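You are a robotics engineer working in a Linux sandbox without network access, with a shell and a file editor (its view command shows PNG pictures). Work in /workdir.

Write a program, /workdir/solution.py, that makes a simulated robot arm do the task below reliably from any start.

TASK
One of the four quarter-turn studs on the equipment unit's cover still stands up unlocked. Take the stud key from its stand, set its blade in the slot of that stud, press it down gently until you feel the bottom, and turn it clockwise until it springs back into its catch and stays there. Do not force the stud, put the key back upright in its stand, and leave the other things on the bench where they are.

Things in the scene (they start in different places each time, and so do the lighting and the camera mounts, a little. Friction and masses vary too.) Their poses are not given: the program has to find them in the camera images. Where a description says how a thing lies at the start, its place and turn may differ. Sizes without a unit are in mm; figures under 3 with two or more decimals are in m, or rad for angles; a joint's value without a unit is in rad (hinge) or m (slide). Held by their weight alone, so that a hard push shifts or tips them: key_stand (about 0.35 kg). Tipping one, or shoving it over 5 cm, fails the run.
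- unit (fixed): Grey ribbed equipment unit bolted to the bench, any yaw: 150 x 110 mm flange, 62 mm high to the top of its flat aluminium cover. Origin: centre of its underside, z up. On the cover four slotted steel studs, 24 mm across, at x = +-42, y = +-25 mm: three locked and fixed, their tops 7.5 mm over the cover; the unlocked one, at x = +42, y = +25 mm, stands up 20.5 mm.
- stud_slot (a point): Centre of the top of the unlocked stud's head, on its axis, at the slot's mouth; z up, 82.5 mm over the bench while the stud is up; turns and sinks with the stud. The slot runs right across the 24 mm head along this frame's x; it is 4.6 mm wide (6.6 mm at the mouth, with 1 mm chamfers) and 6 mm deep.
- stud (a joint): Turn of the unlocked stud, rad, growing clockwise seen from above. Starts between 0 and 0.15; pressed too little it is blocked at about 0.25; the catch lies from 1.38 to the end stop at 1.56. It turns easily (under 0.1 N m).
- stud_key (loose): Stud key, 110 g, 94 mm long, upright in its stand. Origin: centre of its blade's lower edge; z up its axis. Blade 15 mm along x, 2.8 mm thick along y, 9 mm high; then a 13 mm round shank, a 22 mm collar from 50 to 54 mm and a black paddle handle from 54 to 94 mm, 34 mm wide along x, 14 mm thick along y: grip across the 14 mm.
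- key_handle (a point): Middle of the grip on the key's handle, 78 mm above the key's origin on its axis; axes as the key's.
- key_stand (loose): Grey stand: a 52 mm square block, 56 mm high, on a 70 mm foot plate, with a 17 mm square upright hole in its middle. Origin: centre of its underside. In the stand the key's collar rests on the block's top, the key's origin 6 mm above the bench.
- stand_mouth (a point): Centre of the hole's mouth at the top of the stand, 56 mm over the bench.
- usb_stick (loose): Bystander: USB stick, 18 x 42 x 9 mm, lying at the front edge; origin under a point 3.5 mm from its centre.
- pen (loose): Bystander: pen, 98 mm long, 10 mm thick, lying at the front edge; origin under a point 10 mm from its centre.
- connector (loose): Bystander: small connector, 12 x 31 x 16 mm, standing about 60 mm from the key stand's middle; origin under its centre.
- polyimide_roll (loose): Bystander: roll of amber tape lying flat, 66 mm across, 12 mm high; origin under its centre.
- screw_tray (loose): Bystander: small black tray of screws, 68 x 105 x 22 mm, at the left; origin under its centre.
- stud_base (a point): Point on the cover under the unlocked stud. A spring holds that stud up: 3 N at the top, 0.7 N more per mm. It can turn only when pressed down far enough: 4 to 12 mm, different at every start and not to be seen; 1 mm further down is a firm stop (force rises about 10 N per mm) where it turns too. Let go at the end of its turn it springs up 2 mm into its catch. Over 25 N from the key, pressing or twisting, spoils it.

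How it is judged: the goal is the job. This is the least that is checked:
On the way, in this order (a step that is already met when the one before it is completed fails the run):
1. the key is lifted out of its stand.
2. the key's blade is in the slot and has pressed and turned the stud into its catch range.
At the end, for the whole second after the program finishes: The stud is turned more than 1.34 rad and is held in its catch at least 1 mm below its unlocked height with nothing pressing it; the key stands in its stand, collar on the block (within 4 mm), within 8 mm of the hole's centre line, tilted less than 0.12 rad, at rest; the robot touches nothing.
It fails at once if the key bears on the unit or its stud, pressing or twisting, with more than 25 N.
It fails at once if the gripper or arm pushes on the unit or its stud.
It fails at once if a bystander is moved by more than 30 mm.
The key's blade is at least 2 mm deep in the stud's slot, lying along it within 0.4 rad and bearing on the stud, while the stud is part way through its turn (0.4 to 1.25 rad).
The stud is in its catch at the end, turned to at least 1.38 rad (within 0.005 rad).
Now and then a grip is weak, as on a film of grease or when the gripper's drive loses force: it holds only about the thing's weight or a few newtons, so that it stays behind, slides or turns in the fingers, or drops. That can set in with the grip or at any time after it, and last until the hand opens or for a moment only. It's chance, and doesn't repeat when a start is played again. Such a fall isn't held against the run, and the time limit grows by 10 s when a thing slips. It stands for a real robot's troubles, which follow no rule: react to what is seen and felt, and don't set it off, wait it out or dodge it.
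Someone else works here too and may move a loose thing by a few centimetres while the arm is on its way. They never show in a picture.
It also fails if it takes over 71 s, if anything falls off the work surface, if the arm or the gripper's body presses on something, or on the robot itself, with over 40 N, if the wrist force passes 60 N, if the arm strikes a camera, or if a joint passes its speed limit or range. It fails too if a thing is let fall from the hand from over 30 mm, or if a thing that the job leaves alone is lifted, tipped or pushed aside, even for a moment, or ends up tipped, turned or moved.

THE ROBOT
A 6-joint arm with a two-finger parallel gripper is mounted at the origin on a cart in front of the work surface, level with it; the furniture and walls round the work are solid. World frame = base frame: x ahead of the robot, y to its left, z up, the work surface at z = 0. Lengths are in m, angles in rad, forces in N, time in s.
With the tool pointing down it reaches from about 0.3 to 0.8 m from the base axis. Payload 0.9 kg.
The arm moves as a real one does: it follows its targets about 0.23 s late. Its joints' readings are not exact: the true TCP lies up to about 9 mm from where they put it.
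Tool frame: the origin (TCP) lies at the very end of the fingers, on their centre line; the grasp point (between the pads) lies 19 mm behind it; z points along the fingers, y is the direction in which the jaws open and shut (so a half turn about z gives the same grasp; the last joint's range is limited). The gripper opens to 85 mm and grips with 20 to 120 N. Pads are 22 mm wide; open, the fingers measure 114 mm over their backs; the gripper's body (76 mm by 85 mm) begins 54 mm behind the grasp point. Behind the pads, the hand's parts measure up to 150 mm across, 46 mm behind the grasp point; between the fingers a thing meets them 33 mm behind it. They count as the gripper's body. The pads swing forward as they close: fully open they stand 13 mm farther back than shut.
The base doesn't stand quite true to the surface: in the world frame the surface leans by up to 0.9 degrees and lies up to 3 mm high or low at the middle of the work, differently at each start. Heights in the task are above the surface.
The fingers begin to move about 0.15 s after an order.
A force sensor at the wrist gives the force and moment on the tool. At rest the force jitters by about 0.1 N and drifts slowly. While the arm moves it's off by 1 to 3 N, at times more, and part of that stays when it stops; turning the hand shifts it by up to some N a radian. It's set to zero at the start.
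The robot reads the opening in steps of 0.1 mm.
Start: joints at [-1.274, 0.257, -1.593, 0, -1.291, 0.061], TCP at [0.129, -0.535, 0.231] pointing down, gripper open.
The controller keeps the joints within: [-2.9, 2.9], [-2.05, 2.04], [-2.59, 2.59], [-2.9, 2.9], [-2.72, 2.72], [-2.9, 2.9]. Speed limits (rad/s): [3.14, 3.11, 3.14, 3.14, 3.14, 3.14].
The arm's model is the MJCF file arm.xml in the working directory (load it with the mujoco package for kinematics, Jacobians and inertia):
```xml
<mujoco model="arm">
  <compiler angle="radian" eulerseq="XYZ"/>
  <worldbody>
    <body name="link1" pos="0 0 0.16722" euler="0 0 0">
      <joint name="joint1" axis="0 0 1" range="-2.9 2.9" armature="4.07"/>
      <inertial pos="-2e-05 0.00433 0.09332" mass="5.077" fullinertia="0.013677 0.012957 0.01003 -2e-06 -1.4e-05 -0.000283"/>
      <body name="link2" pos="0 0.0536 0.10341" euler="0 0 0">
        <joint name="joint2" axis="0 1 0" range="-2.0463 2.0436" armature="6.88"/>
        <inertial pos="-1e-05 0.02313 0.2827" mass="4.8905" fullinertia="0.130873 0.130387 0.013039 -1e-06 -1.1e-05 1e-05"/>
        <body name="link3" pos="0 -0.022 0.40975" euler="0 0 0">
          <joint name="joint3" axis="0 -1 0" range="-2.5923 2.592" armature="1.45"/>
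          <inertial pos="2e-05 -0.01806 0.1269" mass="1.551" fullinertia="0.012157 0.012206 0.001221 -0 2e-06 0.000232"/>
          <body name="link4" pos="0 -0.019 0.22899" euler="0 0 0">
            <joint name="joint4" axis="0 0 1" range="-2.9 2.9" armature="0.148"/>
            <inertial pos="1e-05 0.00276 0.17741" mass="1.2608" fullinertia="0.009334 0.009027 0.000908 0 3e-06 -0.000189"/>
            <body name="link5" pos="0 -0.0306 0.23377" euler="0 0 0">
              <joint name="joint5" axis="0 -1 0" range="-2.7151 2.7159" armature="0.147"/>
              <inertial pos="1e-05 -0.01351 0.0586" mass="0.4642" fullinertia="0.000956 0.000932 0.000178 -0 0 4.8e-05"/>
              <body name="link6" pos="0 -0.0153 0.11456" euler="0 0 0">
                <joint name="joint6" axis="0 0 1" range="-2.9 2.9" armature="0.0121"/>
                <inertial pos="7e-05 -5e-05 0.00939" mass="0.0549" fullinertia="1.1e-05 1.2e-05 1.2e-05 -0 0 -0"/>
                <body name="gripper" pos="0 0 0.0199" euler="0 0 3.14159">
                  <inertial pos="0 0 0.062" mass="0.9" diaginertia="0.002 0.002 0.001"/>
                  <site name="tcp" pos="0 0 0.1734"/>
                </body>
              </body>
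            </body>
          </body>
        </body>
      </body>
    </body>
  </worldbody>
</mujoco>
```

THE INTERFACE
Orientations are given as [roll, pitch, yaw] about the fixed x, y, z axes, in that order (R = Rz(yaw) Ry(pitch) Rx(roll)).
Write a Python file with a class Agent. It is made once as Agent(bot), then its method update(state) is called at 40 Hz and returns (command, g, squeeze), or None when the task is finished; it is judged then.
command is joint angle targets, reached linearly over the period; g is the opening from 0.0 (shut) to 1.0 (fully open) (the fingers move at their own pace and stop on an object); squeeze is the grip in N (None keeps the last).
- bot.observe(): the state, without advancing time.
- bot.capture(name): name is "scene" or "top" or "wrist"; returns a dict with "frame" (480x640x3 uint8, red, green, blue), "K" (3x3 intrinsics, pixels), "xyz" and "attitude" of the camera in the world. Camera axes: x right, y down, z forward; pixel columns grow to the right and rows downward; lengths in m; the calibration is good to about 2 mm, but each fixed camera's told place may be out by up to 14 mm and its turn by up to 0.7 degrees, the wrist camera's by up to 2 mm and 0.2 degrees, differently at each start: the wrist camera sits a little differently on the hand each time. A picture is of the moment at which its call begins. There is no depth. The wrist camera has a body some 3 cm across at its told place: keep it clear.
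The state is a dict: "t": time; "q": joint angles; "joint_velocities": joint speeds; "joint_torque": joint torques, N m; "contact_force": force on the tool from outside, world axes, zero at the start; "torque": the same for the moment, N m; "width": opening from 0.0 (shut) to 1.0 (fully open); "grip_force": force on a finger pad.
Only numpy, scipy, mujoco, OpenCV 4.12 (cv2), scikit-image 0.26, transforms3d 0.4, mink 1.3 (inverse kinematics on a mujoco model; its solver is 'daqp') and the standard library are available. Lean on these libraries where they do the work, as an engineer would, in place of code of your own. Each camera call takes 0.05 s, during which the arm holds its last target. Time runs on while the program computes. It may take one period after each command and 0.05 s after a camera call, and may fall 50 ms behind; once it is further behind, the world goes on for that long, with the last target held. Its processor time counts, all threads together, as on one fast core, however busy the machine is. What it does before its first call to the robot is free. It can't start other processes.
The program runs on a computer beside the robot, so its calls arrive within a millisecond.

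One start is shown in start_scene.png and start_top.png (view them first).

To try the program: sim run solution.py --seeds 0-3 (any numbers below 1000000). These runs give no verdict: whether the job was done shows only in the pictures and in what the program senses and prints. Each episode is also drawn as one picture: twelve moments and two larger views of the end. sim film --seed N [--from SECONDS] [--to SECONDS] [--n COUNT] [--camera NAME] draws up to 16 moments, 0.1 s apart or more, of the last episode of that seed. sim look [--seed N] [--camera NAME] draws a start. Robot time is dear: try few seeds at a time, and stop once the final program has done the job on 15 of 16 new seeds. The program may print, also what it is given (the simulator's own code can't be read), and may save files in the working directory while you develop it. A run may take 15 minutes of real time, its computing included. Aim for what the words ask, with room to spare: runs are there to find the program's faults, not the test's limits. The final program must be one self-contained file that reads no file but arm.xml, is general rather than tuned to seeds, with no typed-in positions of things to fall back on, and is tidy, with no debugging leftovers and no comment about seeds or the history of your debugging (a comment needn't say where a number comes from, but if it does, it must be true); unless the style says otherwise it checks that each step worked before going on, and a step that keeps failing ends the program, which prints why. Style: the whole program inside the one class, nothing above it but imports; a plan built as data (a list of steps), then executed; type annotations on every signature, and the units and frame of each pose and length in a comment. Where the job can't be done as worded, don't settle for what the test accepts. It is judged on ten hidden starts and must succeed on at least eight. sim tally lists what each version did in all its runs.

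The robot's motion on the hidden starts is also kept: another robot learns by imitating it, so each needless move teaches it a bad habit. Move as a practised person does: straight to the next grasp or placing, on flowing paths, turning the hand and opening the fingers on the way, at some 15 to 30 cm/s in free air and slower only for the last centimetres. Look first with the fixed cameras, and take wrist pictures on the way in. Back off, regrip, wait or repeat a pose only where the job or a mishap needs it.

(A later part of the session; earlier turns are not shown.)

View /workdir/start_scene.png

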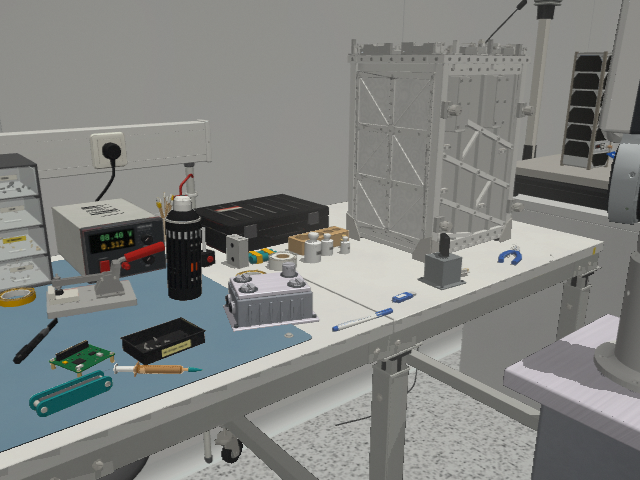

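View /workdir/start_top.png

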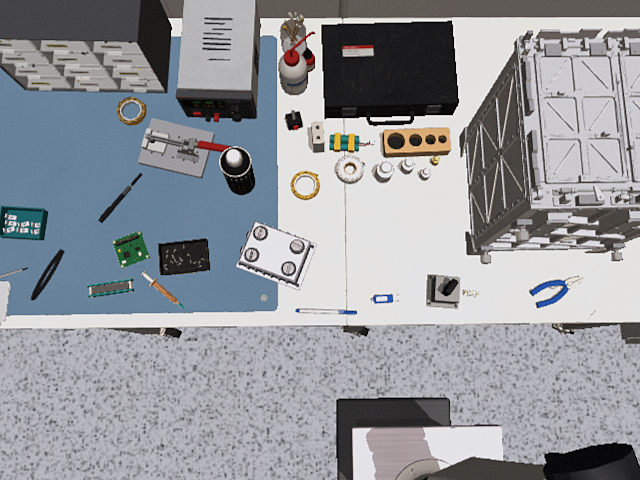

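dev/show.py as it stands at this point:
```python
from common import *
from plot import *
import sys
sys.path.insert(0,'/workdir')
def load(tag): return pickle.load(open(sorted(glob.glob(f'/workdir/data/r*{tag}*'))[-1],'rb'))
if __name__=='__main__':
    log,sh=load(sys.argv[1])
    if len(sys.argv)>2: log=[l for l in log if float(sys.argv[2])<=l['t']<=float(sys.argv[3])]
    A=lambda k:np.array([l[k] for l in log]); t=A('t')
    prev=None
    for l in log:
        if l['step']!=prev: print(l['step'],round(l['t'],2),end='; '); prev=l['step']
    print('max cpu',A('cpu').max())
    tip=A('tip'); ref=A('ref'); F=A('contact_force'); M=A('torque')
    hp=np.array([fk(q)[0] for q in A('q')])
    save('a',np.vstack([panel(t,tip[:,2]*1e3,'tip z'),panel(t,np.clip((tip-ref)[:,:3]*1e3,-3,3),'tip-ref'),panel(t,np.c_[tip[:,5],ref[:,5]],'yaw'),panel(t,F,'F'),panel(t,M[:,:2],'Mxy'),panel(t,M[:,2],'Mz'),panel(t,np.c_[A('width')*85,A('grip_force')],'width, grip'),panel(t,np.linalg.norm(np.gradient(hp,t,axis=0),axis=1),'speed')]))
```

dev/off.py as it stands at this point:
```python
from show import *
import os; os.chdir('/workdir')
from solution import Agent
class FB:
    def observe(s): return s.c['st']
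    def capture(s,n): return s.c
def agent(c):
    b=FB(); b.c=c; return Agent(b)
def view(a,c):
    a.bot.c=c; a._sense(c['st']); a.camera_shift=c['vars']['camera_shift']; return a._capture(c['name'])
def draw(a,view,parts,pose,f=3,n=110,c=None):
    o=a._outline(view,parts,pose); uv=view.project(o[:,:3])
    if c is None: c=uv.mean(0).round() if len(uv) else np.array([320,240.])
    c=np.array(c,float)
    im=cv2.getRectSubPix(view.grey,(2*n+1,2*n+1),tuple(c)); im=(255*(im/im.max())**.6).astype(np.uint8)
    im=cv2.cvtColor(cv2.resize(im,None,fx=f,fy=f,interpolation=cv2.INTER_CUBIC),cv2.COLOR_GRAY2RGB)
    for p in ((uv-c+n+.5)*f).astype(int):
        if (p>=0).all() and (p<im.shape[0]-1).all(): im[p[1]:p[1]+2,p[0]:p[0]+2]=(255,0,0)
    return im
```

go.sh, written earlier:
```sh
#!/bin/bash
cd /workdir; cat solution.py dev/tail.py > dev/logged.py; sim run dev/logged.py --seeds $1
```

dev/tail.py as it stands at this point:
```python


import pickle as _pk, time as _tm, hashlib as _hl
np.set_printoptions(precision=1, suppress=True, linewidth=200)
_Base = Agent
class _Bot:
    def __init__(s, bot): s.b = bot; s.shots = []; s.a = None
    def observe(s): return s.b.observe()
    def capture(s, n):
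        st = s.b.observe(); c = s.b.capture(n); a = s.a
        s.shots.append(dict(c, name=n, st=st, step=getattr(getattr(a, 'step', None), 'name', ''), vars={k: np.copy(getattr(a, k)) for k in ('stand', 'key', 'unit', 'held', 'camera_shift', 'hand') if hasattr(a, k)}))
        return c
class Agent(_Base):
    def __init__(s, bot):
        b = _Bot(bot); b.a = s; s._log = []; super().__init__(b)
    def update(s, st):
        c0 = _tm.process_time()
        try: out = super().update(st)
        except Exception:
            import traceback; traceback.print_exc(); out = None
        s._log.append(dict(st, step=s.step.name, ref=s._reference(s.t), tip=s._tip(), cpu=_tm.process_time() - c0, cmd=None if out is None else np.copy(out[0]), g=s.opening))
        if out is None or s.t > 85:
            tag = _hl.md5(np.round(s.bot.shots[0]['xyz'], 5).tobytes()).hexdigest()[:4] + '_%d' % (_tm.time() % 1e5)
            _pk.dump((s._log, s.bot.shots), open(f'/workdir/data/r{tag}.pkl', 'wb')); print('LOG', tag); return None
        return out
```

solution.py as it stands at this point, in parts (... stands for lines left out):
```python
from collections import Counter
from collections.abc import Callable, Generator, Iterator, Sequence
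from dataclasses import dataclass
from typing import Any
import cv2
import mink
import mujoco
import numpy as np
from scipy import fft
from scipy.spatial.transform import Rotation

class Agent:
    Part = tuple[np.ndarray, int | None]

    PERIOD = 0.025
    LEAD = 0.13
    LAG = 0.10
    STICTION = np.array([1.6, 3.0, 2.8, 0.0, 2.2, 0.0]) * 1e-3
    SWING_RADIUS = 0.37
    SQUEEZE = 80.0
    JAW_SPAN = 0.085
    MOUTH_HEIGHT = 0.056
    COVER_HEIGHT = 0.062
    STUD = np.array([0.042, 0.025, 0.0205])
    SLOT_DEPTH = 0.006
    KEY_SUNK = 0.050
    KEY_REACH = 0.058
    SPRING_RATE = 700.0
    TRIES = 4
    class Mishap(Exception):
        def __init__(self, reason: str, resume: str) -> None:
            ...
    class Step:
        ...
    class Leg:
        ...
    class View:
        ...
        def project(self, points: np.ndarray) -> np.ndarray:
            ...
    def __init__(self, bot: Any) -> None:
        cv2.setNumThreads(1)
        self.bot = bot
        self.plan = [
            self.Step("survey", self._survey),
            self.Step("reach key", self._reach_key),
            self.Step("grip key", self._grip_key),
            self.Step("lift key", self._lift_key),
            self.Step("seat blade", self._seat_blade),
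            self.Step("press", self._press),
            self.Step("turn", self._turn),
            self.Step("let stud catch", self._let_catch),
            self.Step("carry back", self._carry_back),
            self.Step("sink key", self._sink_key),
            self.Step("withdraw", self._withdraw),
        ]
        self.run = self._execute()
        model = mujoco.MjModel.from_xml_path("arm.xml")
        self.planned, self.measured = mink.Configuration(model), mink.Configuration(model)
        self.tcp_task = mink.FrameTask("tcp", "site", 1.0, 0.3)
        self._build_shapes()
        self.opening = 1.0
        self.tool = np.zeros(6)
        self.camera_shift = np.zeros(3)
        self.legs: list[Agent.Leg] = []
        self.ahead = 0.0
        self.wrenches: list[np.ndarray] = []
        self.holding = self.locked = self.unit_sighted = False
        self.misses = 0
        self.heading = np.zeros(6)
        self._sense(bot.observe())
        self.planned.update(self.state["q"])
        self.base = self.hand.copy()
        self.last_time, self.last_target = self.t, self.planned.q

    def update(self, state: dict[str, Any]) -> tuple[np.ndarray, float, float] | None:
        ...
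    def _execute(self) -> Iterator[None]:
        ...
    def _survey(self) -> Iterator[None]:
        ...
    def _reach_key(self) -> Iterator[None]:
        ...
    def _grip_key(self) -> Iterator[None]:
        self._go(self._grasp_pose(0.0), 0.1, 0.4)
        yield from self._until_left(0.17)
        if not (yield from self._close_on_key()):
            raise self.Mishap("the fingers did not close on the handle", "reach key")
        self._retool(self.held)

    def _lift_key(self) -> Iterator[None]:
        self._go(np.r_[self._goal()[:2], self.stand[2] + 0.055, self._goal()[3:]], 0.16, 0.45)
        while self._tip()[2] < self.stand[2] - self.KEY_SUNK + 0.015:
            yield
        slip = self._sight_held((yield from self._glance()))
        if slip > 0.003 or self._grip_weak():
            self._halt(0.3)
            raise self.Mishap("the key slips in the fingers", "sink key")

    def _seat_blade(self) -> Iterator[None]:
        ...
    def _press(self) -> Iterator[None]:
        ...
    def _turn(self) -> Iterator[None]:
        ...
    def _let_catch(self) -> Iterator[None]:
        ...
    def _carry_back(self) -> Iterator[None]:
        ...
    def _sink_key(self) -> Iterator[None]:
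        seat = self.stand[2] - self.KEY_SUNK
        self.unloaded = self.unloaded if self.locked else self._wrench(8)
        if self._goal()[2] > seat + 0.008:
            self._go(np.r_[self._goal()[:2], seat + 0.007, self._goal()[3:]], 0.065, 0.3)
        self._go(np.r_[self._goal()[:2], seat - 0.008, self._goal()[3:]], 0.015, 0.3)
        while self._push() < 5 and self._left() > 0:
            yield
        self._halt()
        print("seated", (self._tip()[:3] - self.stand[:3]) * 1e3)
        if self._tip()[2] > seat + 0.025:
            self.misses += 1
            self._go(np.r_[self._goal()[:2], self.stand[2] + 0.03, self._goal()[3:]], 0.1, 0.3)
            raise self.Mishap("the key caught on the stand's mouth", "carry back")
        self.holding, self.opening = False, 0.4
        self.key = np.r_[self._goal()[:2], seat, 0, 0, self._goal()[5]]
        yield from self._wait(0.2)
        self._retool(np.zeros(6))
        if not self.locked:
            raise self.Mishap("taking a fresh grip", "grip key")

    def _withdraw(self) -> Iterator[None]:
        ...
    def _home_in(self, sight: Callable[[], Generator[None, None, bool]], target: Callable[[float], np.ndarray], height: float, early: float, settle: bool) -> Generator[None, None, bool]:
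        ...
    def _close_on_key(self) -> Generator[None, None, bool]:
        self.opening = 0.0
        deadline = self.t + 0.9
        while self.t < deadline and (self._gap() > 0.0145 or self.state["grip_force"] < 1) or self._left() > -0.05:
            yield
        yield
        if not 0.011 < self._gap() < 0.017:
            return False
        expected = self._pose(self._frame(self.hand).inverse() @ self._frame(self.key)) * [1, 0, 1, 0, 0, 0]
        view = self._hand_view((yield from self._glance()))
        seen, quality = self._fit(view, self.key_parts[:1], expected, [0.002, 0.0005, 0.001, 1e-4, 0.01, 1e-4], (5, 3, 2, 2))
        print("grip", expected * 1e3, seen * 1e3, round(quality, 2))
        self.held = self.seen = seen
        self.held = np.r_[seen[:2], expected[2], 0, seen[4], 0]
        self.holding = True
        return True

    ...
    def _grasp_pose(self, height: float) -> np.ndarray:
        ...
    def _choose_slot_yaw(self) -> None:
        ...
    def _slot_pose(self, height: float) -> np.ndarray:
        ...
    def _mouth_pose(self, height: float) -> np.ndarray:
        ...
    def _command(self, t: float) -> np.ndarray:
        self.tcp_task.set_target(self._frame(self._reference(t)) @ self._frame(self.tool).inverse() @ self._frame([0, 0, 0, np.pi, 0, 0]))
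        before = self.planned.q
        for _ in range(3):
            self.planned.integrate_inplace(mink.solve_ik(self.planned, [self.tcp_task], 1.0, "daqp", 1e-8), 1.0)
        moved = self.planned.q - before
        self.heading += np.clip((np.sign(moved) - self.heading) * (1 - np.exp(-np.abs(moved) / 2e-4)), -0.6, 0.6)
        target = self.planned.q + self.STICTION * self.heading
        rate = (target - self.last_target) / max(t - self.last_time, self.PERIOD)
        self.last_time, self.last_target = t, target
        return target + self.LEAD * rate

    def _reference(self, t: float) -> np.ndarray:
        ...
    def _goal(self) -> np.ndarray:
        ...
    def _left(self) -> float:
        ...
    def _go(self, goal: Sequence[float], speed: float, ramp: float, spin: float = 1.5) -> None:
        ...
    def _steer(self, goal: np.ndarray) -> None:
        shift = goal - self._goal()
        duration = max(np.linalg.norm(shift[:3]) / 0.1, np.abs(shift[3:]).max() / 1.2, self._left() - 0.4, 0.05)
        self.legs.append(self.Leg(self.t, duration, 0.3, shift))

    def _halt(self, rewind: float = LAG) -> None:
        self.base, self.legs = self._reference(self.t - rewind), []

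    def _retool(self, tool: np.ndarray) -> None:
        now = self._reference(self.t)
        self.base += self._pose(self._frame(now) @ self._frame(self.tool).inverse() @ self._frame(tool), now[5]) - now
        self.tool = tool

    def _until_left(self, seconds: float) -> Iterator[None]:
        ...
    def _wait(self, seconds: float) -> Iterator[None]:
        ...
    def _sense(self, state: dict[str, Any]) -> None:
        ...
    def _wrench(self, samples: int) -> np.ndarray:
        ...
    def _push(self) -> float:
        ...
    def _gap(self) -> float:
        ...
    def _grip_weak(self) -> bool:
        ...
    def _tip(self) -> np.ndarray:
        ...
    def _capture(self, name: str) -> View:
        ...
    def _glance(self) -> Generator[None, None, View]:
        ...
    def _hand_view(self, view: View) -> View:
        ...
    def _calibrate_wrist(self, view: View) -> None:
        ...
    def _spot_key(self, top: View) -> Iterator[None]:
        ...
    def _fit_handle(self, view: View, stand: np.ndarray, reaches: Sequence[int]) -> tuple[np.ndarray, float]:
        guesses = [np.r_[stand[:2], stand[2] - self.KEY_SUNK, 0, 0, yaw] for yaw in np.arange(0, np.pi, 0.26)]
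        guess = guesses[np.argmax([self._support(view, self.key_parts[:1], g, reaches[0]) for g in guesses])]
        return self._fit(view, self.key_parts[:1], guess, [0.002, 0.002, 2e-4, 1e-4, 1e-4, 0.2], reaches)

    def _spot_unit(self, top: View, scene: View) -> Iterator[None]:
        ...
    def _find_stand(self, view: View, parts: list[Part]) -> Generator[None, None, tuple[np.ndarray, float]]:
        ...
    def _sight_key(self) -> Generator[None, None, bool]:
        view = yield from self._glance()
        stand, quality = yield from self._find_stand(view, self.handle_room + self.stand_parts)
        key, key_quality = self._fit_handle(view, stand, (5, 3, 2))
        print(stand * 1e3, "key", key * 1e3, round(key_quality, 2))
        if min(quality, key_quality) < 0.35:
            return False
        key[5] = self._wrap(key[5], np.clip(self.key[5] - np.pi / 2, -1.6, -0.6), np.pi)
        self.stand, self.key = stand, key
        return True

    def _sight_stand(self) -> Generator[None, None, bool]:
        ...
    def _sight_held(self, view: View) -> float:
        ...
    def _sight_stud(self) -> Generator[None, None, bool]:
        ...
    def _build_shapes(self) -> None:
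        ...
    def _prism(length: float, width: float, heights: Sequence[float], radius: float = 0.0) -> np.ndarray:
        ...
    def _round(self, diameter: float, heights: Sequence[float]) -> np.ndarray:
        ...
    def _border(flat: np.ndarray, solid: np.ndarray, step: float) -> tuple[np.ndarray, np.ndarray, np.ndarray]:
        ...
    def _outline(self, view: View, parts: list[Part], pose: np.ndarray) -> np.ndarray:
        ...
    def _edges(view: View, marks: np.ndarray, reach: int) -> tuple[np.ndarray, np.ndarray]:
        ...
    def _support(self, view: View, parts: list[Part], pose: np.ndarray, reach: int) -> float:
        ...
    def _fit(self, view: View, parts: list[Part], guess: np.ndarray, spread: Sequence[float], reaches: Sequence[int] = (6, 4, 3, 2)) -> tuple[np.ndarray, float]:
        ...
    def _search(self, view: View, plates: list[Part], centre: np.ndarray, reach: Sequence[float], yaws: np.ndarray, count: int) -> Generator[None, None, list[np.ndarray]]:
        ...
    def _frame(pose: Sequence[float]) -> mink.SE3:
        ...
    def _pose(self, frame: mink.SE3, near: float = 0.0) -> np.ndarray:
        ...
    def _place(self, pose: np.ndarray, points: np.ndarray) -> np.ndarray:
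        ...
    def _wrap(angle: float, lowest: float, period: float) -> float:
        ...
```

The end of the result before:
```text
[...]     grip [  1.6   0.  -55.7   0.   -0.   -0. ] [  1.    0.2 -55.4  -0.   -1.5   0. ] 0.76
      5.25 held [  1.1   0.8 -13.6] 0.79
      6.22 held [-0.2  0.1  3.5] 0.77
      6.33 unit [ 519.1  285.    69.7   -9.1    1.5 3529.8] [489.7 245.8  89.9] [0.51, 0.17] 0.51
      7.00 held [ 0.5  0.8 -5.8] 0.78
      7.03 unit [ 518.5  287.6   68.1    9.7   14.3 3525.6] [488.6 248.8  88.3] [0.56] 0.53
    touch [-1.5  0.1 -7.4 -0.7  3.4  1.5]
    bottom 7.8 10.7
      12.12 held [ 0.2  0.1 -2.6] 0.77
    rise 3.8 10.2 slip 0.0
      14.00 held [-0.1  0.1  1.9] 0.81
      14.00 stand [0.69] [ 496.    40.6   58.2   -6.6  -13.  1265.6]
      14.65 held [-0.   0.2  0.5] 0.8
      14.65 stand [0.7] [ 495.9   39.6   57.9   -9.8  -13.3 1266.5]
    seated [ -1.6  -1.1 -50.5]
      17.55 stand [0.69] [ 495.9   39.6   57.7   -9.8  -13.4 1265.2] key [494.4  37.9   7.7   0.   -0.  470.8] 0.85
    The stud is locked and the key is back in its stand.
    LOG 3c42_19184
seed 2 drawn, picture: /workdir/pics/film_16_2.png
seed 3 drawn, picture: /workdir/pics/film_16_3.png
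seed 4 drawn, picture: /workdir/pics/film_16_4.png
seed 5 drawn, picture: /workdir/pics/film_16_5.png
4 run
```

```bash
cd /workdir/dev; cat > t6.py <<'E'
from show import *
from scipy.optimize import least_squares
from scipy.signal import lfilter
D=[]
for tag in ('5437','9913','97e9','3c42'):
    log,_=load(tag); log=log[:-1]
    t=np.array([l['t'] for l in log]); q=np.array([l['q'] for l in log]); cmd=np.array([l['cmd'] for l in log])
    te=np.r_[t[1:],t[-1]+.025]; kt=np.c_[te-.025,te-1e-4].ravel(); kq=np.stack([np.vstack([cmd[:1],cmd[:-1]]),cmd],1).reshape(-1,6)
    k=t<9; D.append((t[k],q[k],kt,kq))
T=np.arange(0,9,.005)
def sim(x,d):
    t,q,kt,kq=d; dl,t1,t2,Ti,vg=x[:5]; h=np.r_[x[5:8],0,x[8],0]*1e-3
    u=np.array([np.interp(T-dl,kt,kq[:,j]) for j in range(6)])-kq[0][:,None]
    for tt in(t1,t2): a=np.exp(-.005/tt); u=lfilter([1-a],[1,-a],u,axis=1)
    u=u.T+kq[0]; v=np.abs(np.gradient(u,.005,axis=0)).max(1); gate=1/(1+(v/vg)**8)
    y=kq[0].copy(); I=np.zeros(6); Y=[]
    for i in range(len(T)):
        c=u[i]+I; y=np.clip(y,c-h,c+h); I=I+(u[i]-y)*.005/Ti*gate[i]; Y.append(y)
    Y=np.array(Y); return np.array([np.interp(t,T,Y[:,j]) for j in range(6)]).T
def res(x): return np.concatenate([(sim(x,d)-d[1])[d[0]>1][:,[0,1,2,4]].ravel()*1e3 for d in D])
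r=least_squares(res,[.04,.13,.06,.17,.4,1.6,3,2.8,2.2],diff_step=.01,loss='soft_l1',f_scale=.5,max_nfev=25); print(r.x,r.fun.std())
save('b',np.vstack([panel(d[0],(sim(r.x,d)-d[1])[:,[0,1,2,4]]*1e3,'res') for d in D]))
E
python t6.py; python show.py 57e6 4.5 11.5
cat > t7.py <<'E'
from off import *
rows=[]
for tag in sys.argv[1:]:
    log,sh=load(tag); a=agent(sh[0]); r=[]
    for c in sh:
        if c['name']=='wrist' and c['st']['width']<.25:
            v=a._hand_view(view(a,c)); p,q=a._fit(v,a.key_parts[:1],np.array([0,0,-.056,0,0,0]),[.005,3e-4,.008,1e-5,.08,1e-5],(6,4,3,2,2))
            im=draw(a,v,a.key_parts,p,3,42,(265,272)); cv2.putText(im,'%.1f %s'%(c['st']['t'],(p[[0,1,2,4]]*1e3).round(1)),(2,14),0,.4,(255,0,0)); r.append(im)
    r=(r+[r[0]*0]*7)[:7]; c=sh[-1]; v=view(a,c); st=c['vars']['stand']; k,q=a._fit_handle(v,st,(5,3,2)); r.append(draw(a,v,a.key_parts[:1],k,3,42))
    rows.append(np.hstack(r))
save('c',np.vstack(rows))
E
python t7.py 97e9 bef5 57e6 3c42
```

View /workdir/pics/a.png

View /workdir/pics/c.png

```text
[0.0376 0.1364 0.0576 0.1627 0.305  2.4836 4.3098 3.4278 2.2272] 0.817526151132064
grip key 4.5; lift key 5.25; sink key 5.72; carry back 5.9; sink key 8.72; grip key 9.93; lift key 10.57; seat blade 11.05; max cpu 0.04386244799999961
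```

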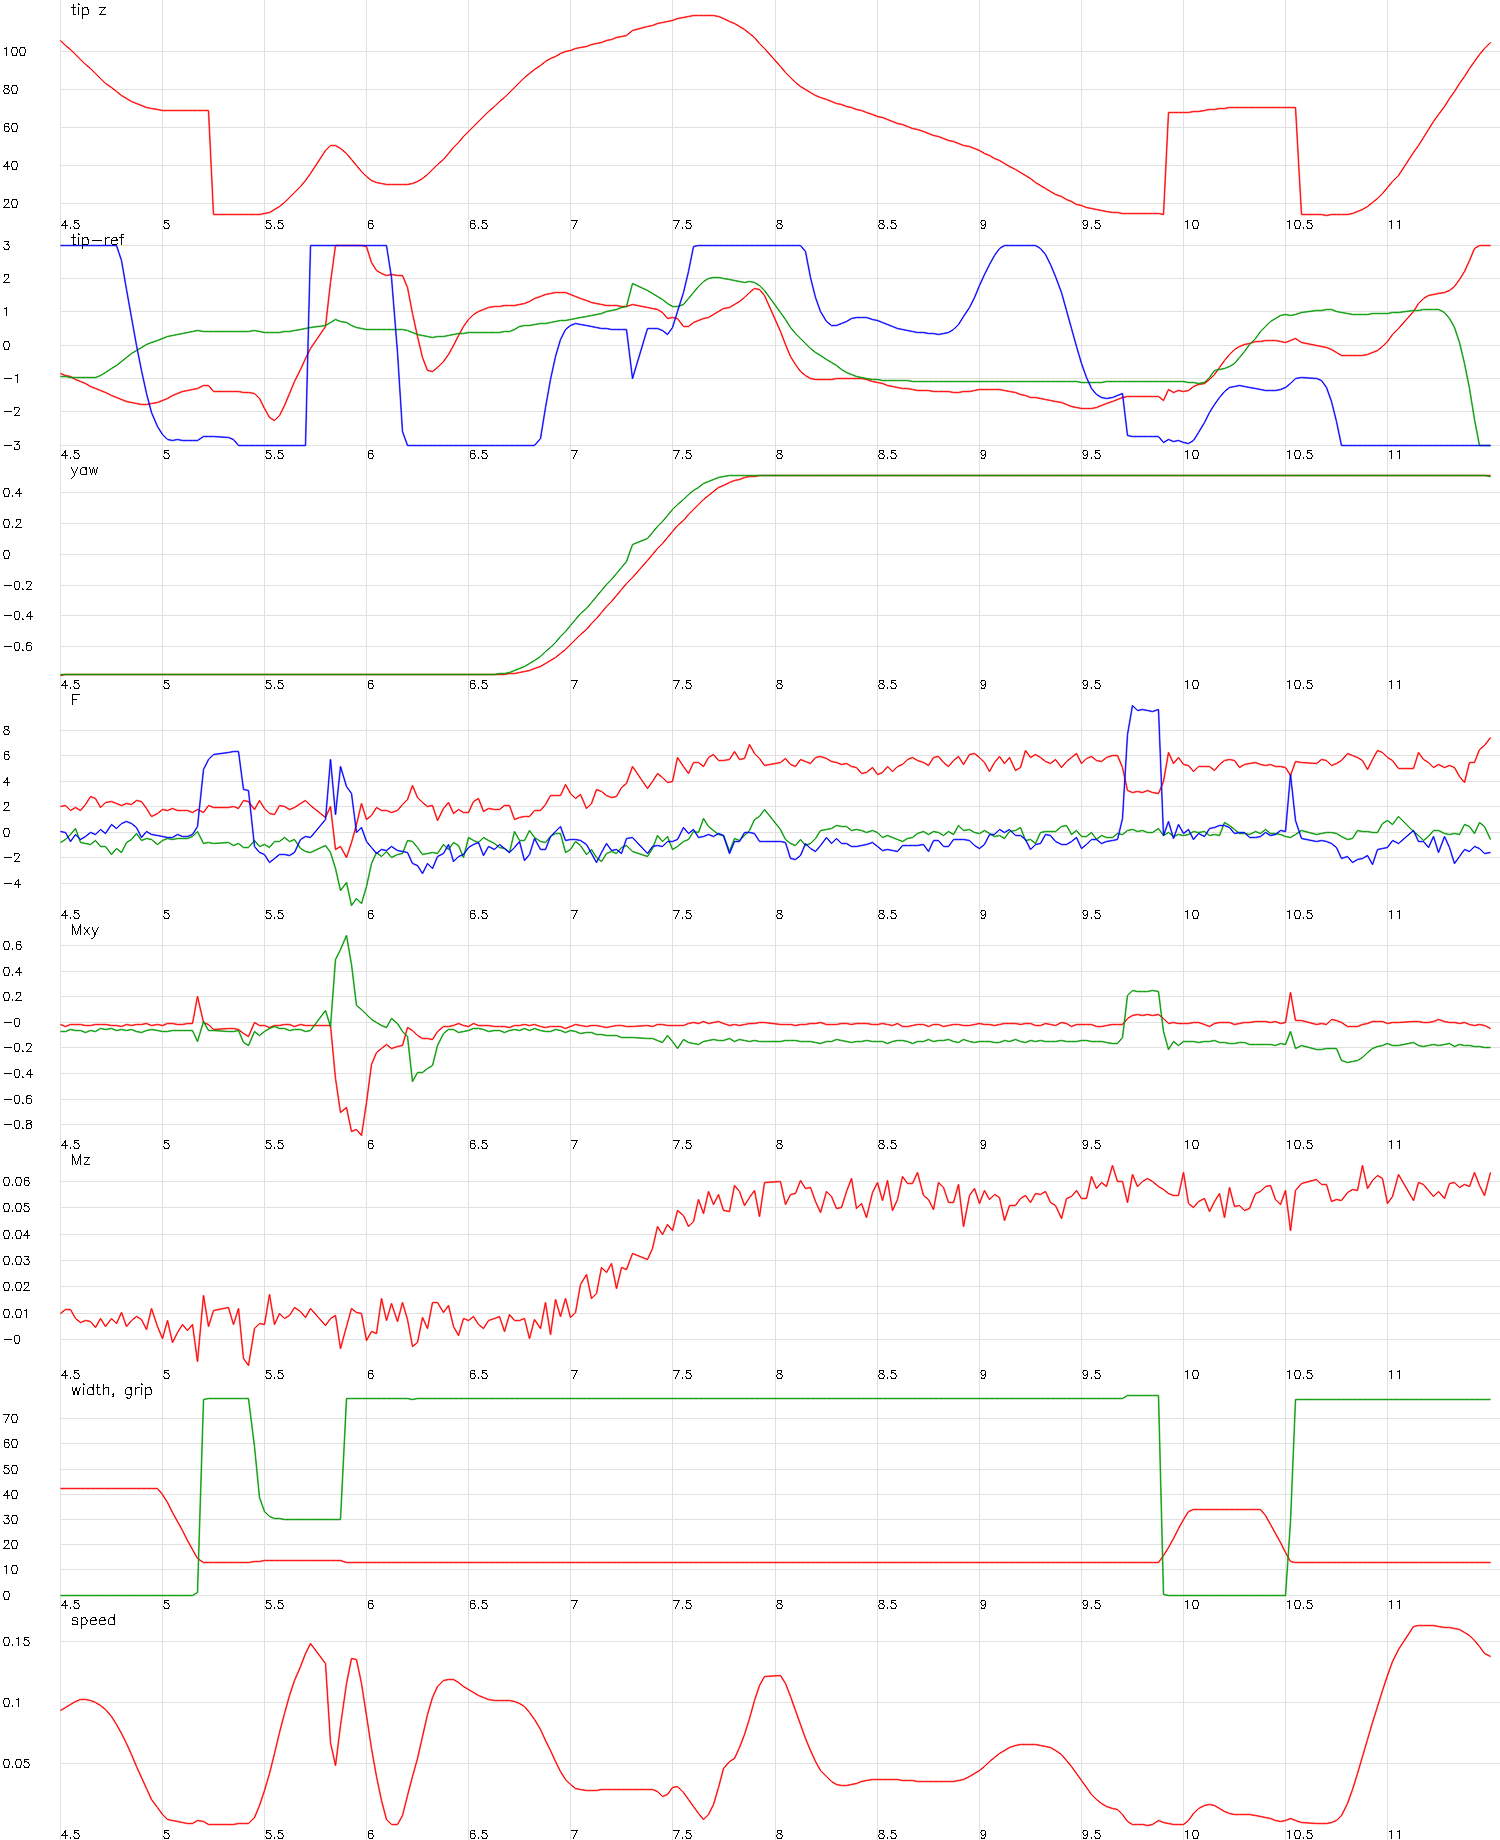

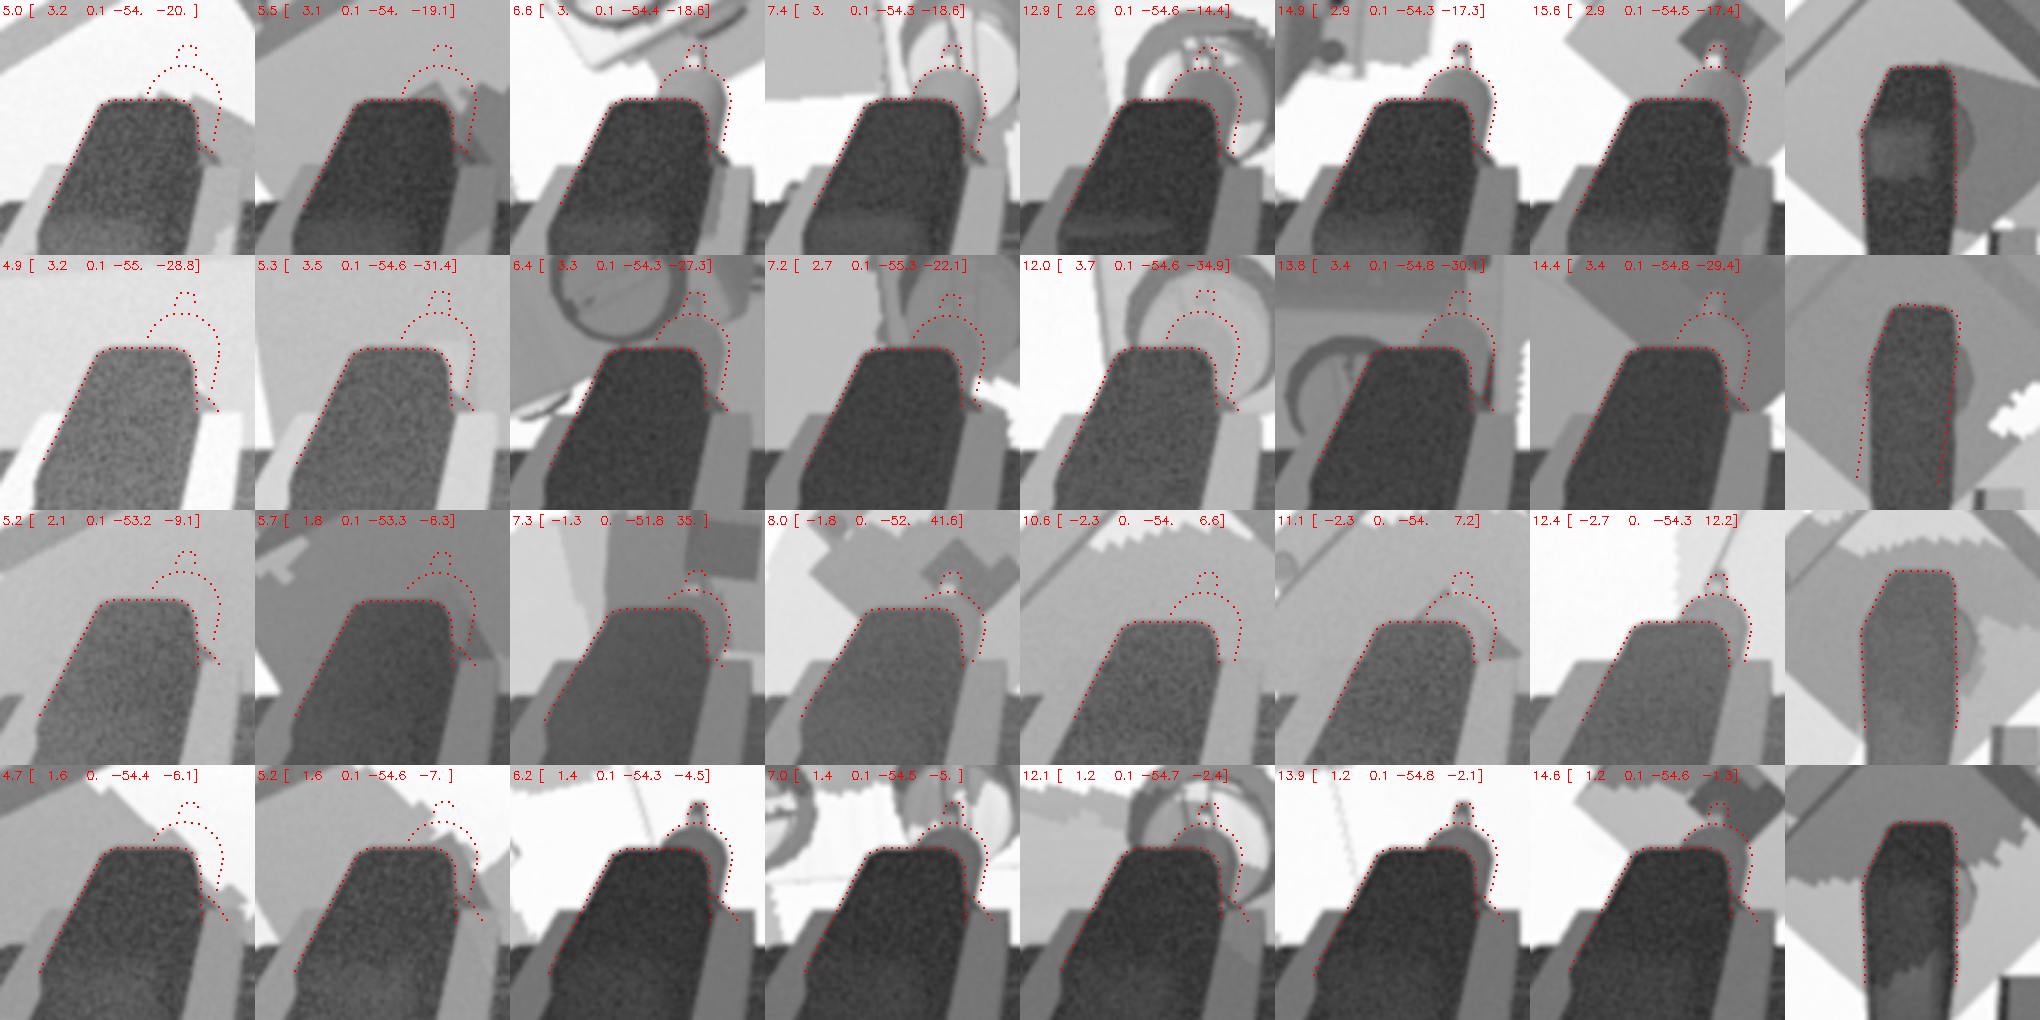

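```bash
cd /workdir; cat > dev/ed.py <<'E'
def edit(pairs,f='/workdir/solution.py'):
    s=open(f).read()
    for a,b in pairs:
        assert s.count(a)==1,(s.count(a),a)
        s=s.replace(a,b)
    open(f,'w').write(s)
E
cd dev; python - <<'E'
from ed import edit
edit([
("[1.6, 3.0, 2.8, 0.0, 2.2, 0.0]","[2.0, 3.4, 3.1, 0.0, 2.2, 0.0]"),
("self.heading = np.zeros(6)","self.heading, self.taken_up = np.zeros(6), np.zeros(6)"),
("""        target = self.planned.q + self.STICTION * self.heading
        rate = (target - self.last_target) / max(t - self.last_time, self.PERIOD)
""","""        elapsed = max(t - self.last_time, self.PERIOD)
        target = self.planned.q + self.STICTION * (self.heading - self.taken_up)
        if np.abs(moved).max() < 0.3 * elapsed:
            self.taken_up += (self.heading - self.taken_up) * (1 - np.exp(-elapsed / 0.16))
        rate = (target - self.last_target) / elapsed
"""),
("""        while self._tip()[2] < self.stand[2] - self.KEY_SUNK + 0.015:
            yield
        slip = self._sight_held((yield from self._glance()))
        if slip > 0.003 or self._grip_weak():
            self._halt(0.3)
""","""        while self._tip()[2] < self.stand[2] - self.KEY_SUNK + 0.010 and not self._grip_weak():
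            yield
        if self._grip_weak() or self._sight_held((yield from self._glance())) > 0.003:
            self._brake()
"""),
("""    def _retool(""","""    def _brake(self) -> None:
        self.legs = [leg for leg in self.legs if leg.start < self.t]
        for leg in self.legs:
            kept = min(1.0, (self.t - leg.start) / leg.duration)
            leg.duration, leg.shift = leg.duration * kept, leg.shift * kept

    def _retool("""),
("""        self.unloaded = self.unloaded if self.locked else self._wrench(8)
        if self._goal()[2] > seat + 0.008:
            self._go(np.r_[self._goal()[:2], seat + 0.007, self._goal()[3:]], 0.065, 0.3)
        self._go(np.r_[self._goal()[:2], seat - 0.008, self._goal()[3:]], 0.015, 0.3)
""","""        if self._goal()[2] > seat + 0.008:
            self._go(np.r_[self._goal()[:2], seat + 0.006, self._goal()[3:]], 0.07, 0.3)
        self._go(np.r_[self._goal()[:2], seat - 0.008, self._goal()[3:]], 0.015, 0.3)
"""),
("""        yield from self._until_left(0.17)
        if not (yield from self._close_on_key()):""","""        yield from self._until_left(0.17)
        self.unloaded = self._wrench(6)
        if not (yield from self._close_on_key()):"""),
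("""        self.held = self.seen = seen
""","""        self.seen = self._fit(view, self.key_parts[:1], seen, [0.005, 1e-5, 0.008, 1e-5, 0.08, 1e-5], (3, 2, 2))[0]
"""),
("""        guesses = [np.r_[stand[:2], stand[2] - self.KEY_SUNK, 0, 0, yaw] for yaw in np.arange(0, np.pi, 0.26)]
        guess = guesses[np.argmax([self._support(view, self.key_parts[:1], g, reaches[0]) for g in guesses])]
        return self._fit(view, self.key_parts[:1], guess, [0.002, 0.002, 2e-4, 1e-4, 1e-4, 0.2], reaches)
""","""        guesses = [np.r_[stand[:2], stand[2] - self.KEY_SUNK, 0, 0, yaw] for yaw in np.arange(0, np.pi, 0.2)]
        ranking = np.argsort([self._support(view, self.key_parts[:1], g, reaches[0]) for g in guesses])
        fits = [self._fit(view, self.key_parts[:1], guesses[i], [0.002, 0.002, 2e-4, 1e-4, 1e-4, 0.2], reaches) for i in ranking[-2:]]
        return fits[np.argmax([f[1] for f in fits])]
"""),
("self._fit_handle(view, stand, (5, 3, 2))","self._fit_handle(view, stand, (7, 5, 3, 2))"),
])
edit([("        if out is None or s.t > 85:\n","""        if out is None or s.t > 85:
            w = [(l['t'], l['grip_force']) for l in s._log if l['g'] == 0 and l['width'] < .175 and l['grip_force'] < 60]
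            if len(w) > 3: print('WEAK %.2f..%.2f n=%d f=%.1f' % (w[1][0], w[-1][0], len(w), np.median([x[1] for x in w])))
""")],'/workdir/dev/tail.py')
E
cd ..; dev/go.sh 6-11
```

```text
seed 6: ran (20.75 s, 0.57 s of it while the program computed)
  peaks (forces smoothed over 0.04 s; joint_speed as a share of its limit): {'wrist_N': 19.2, 'joint_speed': 0.45}
  printed:
    pads [ 0.6 -1.9  1.8] 0.81
    spot key [1.41, 0.52, 0.67, 0.55] [ 455.1   16.5    6.     0.    -0.  1218.4]
    spot unit 0.75 0.08 [ 533.1  281.7   62.    -0.    -0.  5226.6]
      3.30 stand [0.31, 0.57, 0.28] [456.5  24.8  63.  -12.   -5.1 878.5] key [ 457.1   24.5   13.     0.     0.  1226.6] 0.83
      3.95 stand [0.68] [457.3  24.5  62.9   0.9  -1.8 878. ] key [ 457.2   24.    12.9    0.    -0.  1227.9] 0.83
    grip [ -0.1   0.  -58.2   0.    0.    0. ] [  0.2   0.3 -58.1  -0.    0.3   0. ] 0.83
      5.62 held [-0.3 -0.3  4.5] 0.84
      6.90 held [-0.5 -0.3  6.6] 0.87
      7.00 unit [ 535.2  288.8   70.    -1.4   -1.7 5228.9] [577.6 264.7  90.6] [0.65, 0.19] 0.62
      7.67 held [-0.4 -0.1  6. ] 0.87
      7.70 unit [ 535.5  289.6   70.9   -1.5    0.8 5227. ] [578.  265.4  91.3] [0.56] 0.53
    touch [ 0.1 -0.1 -7.7 -0.1 -0.1 -0.2]
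    bottom 6.5 9.6
      12.82 held [-0.1  0.1  1.1] 0.83
    rise 4.0 10.5 slip 0.0
      15.22 held [-0.4 -0.4  4. ] 0.86
      15.22 stand [0.68] [458.   26.6  64.9  -0.9  -6.3 876.3]
      15.88 held [-0.3 -0.4  3. ] 0.85
      15.88 stand [0.72] [457.4  25.2  63.3  -0.8  -3.7 876.7]
    seated [  0.1   0.  -50.5]
      18.88 stand [0.74] [457.4  25.2  63.1  -1.   -3.8 876.4] key [457.5  25.   13.1  -0.    0.   93.6] 0.84
    The stud is locked and the key is back in its stand.
    LOG 71ce_19405
seed 7: ran (20.42 s)
  peaks (forces smoothed over 0.04 s; joint_speed as a share of its limit): {'wrist_N': 18.81, 'joint_speed': 0.34}
  printed:
    pads [ 0.5 -0.7  0.8] 0.81
    spot key [1.45, 0.73, 0.68, 0.87] [456.2  27.2   6.    0.   -0.  299.4]
    spot unit 0.79 0.06 [ 520.6  322.    62.    -0.    -0.  4563.4]
      2.80 stand [0.53, 0.7, 0.45] [456.1  30.   60.1  -1.   -3.6 667.9] key [455.   29.3  10.1   0.   -0.  373.8] 0.75
      3.45 stand [0.71] [455.7  30.   59.2  -1.9 -17.5 665.6] key [455.   29.6   9.2   0.   -0.  372.7] 0.77
    grip [ -0.4   0.  -58.2   0.    0.   -0. ] [  0.1   0.2 -58.2  -0.   -1.5   0. ] 0.77
      5.12 held [ 0.   0.1 -0.1] 0.8
      6.40 held [ 0.1  0.2 -1.6] 0.84
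      6.50 unit [ 518.8  325.1   69.8    5.2    0.7 4568.9] [537.4 280.   90.4] [0.6, 0.21] 0.57
      7.17 held [ 0.   0.1 -0.7] 0.82
      7.20 unit [ 519.1  326.    70.2    6.9    3.6 4568.1] [537.6 280.8  90.7] [0.55] 0.52
    touch [ 0.   0.1 -6.7 -0.  -0.1  0. ]
    bottom 10.7 12.7
      13.05 held [ 0.1  0.2 -1.6] 0.83
    rise 3.9 13.7 slip 0.0
      15.50 held [-0.1 -0.1 -0.1] 0.84
      15.50 stand [0.65] [456.   31.   59.2  -0.2 -16.9 667.1]
      16.15 held [-0.1  0.1  1.9] 0.81
      16.15 stand [0.66] [455.8  30.2  59.1  -3.1 -16.6 668.4]
    seated [  0.2  -0.1 -50. ]
      19.12 stand [0.68] [455.8  30.3  59.2  -4.5 -15.7 666.2] key [ 456.2   29.5    9.2   -0.    -0.  3023.4] 0.7
    The stud is locked and the key is back in its stand.
    LOG 9c2b_19409
seed 8: ran (19.21 s, 0.23 s of it while the program computed)
  peaks (forces smoothed over 0.04 s; joint_speed as a share of its limit): {'wrist_N': 10.93, 'joint_speed': 0.56}
  printed:
    pads [ 0.3 -0.5  0.6] 0.81
    spot key [1.52, 0.76, 0.7, 0.74] [586.6 110.5   6.    0.   -0.  136.4]
    spot unit 0.7 0.1 [ 555.   275.1   62.    -0.     0.  5864.8]
      3.37 stand [0.32, 0.57, 0.33] [ 590.4  122.7   61.2   -4.5    3.6 1513.8] key [589.9 122.8  11.2   0.   -0.  127.1] 0.61
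      4.04 stand [0.65] [ 589.8  123.1   63.1   -7.1    2.5 1510.6] key [589.2 122.8  13.1   0.   -0.  118.1] 0.83
    grip [ -0.3  -0.  -58.2  -0.    0.   -0. ] [ -0.2  -0.  -58.3   0.   -1.2  -0. ] 0.84
      5.72 held [ 0.2 -0.3 -1.5] 0.8
      6.54 held [-0.  -0.1  0.9] 0.83
      6.64 unit [ 555.7  287.5   65.2    3.1   -1.4 5877.8] [604.1 293.9  85.8] [0.45, 0.16] 0.46
      7.34 held [-0.5 -0.6  5. ] 0.79
      7.37 unit [ 555.3  287.2   67.6   -1.    -3.6 5883.8] [603.6 294.   88.3] [0.58] 0.56
    touch [ 0.1  0.  -4.6  0.1 -0.1 -0. ]
    bottom 7.1 9.6
      12.37 held [ 0.4 -0.2 -4.9] 0.78
    rise 3.7 9.6 slip 0.0
      14.32 held [ 0.1 -0.3 -0.5] 0.83
      14.39 stand [0.5, 0.5, 0.19] [ 590.   123.3   61.3   -3.2   -0.8 1515.4]
      14.97 held [ 0.1 -0.3 -1. ] 0.82
      14.97 stand [0.71] [ 589.5  123.4   60.4   -7.8    3.7 1509.7]
    seated [  0.1   0.1 -47.3]
      17.74 stand [0.7] [ 589.4  123.4   60.9   -7.     5.2 1509.2] key [ 589.5  123.7   10.9   -0.     0.  2290.7] 0.83
    The stud is locked and the key is back in its stand.
    LOG 7d16_19429
seed 9: ran (20.97 s, 0.35 s of it while the program computed)
  peaks (forces smoothed over 0.04 s; joint_speed as a share of its limit): {'wrist_N': 16.23, 'joint_speed': 0.33}
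  printed:
    pads [ 0.7 -2.   0.9] 0.73
    spot key [1.42, 0.73, 0.67, 0.51] [500.4  23.3   6.   -0.    0.   26.3]
    spot unit 0.79 0.09 [ 558.5  330.1   62.    -0.     0.  1737.8]
      2.95 stand [0.25, 0.6, 0.18] [492.7  20.1  65.4  10.9   1.9 642. ] key [491.3  20.6  15.4  -0.   -0.   63.5] 0.54
      3.62 stand [0.72] [490.9  21.1  61.2  -8.5   1.  642. ] key [490.3  21.2  11.2  -0.   -0.   57.5] 0.58
      3.90 stand [0.72] [490.7  21.2  61.4  -9.    0.6 641.1] key [490.2  21.   11.4  -0.   -0.   83.6] 0.68
    grip [ -0.3   0.  -58.2  -0.    0.    0. ] [ -0.5   0.2 -58.   -0.    1.3   0. ] 0.77
      5.58 held [-0.  -0.   0.5] 0.71
      7.25 held [-0.3 -3.9  3.9] 0.7
      7.35 unit [ 544.9  331.2   66.    -0.6    8.5 1755.2] [512.6 368.1  86.1] [0.58, 0.21] 0.55
      8.07 held [-0.2 -0.2  1.8] 0.74
      8.10 unit [ 544.7  331.1   66.8   -0.4    0.  1751. ] [512.6 368.   87.3] [0.58] 0.59
    touch [ 0.1  0.  -6.4 -0.  -0.1 -0.1]
    bottom 6.6 9.8
      13.18 held [-0.5 -0.7  4. ] 0.73
    rise 3.9 11.2 slip 0.0
      15.93 held [-0.2 -0.5  1.1] 0.7
      15.93 stand [0.62] [491.   21.1  62.1  -5.4  -5.3 641.5]
      16.57 held [-0.2 -0.3  1.2] 0.74
      16.57 stand [0.7] [490.8  21.   61.1 -10.   -2.5 639.8]
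    seated [  0.2  -0.1 -49.3]
      19.48 stand [0.71] [490.7  21.1  61.6 -10.   -2.  641.5] key [ 490.9   20.9   11.6    0.    -0.  3006.7] 0.69
    The stud is locked and the key is back in its stand.
    WEAK 6.05..6.17 n=7 f=8.4
    LOG 8f19_19429
seed 10: ran (20.87 s)
  peaks (forces smoothed over 0.04 s; joint_speed as a share of its limit): {'wrist_N': 19.67, 'joint_speed': 0.47}
  printed:
    pads [-0.5  0.  -0.6] 0.82
    spot key [1.38, 0.64, 0.66, 0.55] [ 440.4   -2.5    6.    -0.    -0.  -840.8]
    spot unit 0.8 0.04 [ 506.6  333.2   62.     0.    -0.  3625.2]
      2.77 stand [0.39, 0.63, 0.17] [ 446.8   -5.8   61.3   -0.3   -2.2 1115.4] key [ 446.8   -5.5   11.3   -0.    -0.  2344.8] 0.82
      3.42 stand [0.73] [ 446.9   -5.7   61.7   -4.1   -3.5 1114.6] key [ 446.5   -5.4   11.7   -0.     0.  2346.4] 0.83
    grip [ -0.3  -0.  -58.2  -0.    0.    0. ] [ -0.5   0.3 -58.   -0.    0.2   0. ] 0.84
      5.08 held [ 0.2  0.1 -2.8] 0.82
      6.53 held [-0.2 -0.1  4. ] 0.84
      6.62 unit [ 508.2  332.4   70.7   -2.     1.4 3634.1] [483.  290.5  91.1] [0.45, 0.19] 0.43
      7.30 held [-0.1  0.1  1.3] 0.85
      7.33 unit [ 508.   333.2   71.2   -5.     5.5 3634.7] [482.8 291.2  91.3] [0.54] 0.51
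    touch [ 0.   0.  -7.1  0.1 -0.1  0. ]
    bottom 11.6 13.3
      13.38 held [-0.2 -0.1  2.6] 0.84
    rise 3.8 13.9 slip 0.0
      15.95 held [-0.1 -0.1  1.4] 0.85
      15.95 stand [0.7] [ 446.9   -4.8   62.    -0.1   -9.9 1115.6]
      16.60 held [-0.2 -0.3  3. ] 0.85
      16.60 stand [0.65] [ 446.3   -6.    61.6   -2.6   -4.9 1115.5]
    seated [  0.2  -0.  -50. ]
      19.57 stand [0.65] [ 446.2   -6.    61.4   -2.3   -5.9 1114.4] key [446.3  -6.3  11.4   0.   -0.  323.7] 0.83
    The stud is locked and the key is back in its stand.
    LOG d746_19477
seed 11: ran (21.92 s, 0.17 s of it while the program computed)
  peaks (forces smoothed over 0.04 s; joint_speed as a share of its limit): {'wrist_N': 17.13, 'joint_speed': 0.4}
  printed:
    pads [-0.9 -1.7 -0.4] 0.83
    spot key [1.54, 0.85, 0.74, 0.76] [ 504.   -20.5    6.    -0.     0.  -186.3]
    spot unit 0.77 0.1 [ 536.8  276.6   62.    -0.    -0.  5627.9]
      2.95 stand [0.24, 0.45, 0.19] [527.7 -17.6  63.6  -9.5  -2.9 366.2] key [ 527.8  -18.8   13.6    0.    -0.  -153.2] 0.6
      3.75 stand [0.68] [524.5 -18.   58.3 -13.6  -9.2 365.2] key [ 523.6  -17.6    8.3   -0.    -0.  -155.4] 0.83
      4.05 stand [0.68] [524.3 -17.8  58.7 -13.6 -10.7 366.5] key [ 523.4  -17.4    8.7    0.     0.  2987.3] 0.83
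    grip [ -0.3  -0.  -58.2  -0.    0.   -0. ] [ -0.2   0.2 -58.1  -0.   -1.7   0. ] 0.84
      5.72 held [ 0.4  0.2 -4.9] 0.83
      7.53 held [ 0.8  0.1 -9.8] 0.84
      7.62 unit [ 556.1  282.3   63.3   -1.8   -4.2 5643.9] [604.6 277.4  83.9] [0.44, 0.19] 0.39
      8.38 held [  0.8   0.1 -10.6] 0.83
      8.40 unit [ 557.1  282.2   63.8   13.7   -4.3 5629.4] [605.4 276.3  84.8] [0.56] 0.52
    touch [ 0.1  0.  -5.8 -0.1 -0.  -0. ]
    bottom 11.2 12.7
      14.30 held [  0.9   0.7 -11.5] 0.87
    rise 4.2 16.3 slip 0.0
      17.02 held [ 0.3  0.2 -4.2] 0.87
      17.02 stand [0.69] [525.5 -20.1  59.   -0.5  -0.1 355.5]
      17.68 held [ 0.7  0.4 -8. ] 0.87
      17.68 stand [0.65] [524.7 -18.5  57.6 -11.3 -13.5 366.2]
    seated [  0.2   0.  -48.9]
      20.57 stand [0.67] [524.7 -18.5  58.7  -8.3 -14.6 366.4] key [ 524.7  -18.4    8.7   -0.     0.  1174.7] 0.7
    The stud is locked and the key is back in its stand.
    LOG 176b_19486
seed 6 drawn, picture: /workdir/pics/film_22_6.png
seed 7 drawn, picture: /workdir/pics/film_22_7.png
seed 8 drawn, picture: /workdir/pics/film_22_8.png
seed 9 drawn, picture: /workdir/pics/film_22_9.png
seed 10 drawn, picture: /workdir/pics/film_22_10.png
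seed 11 drawn, picture: /workdir/pics/film_22_11.png
6 run
```

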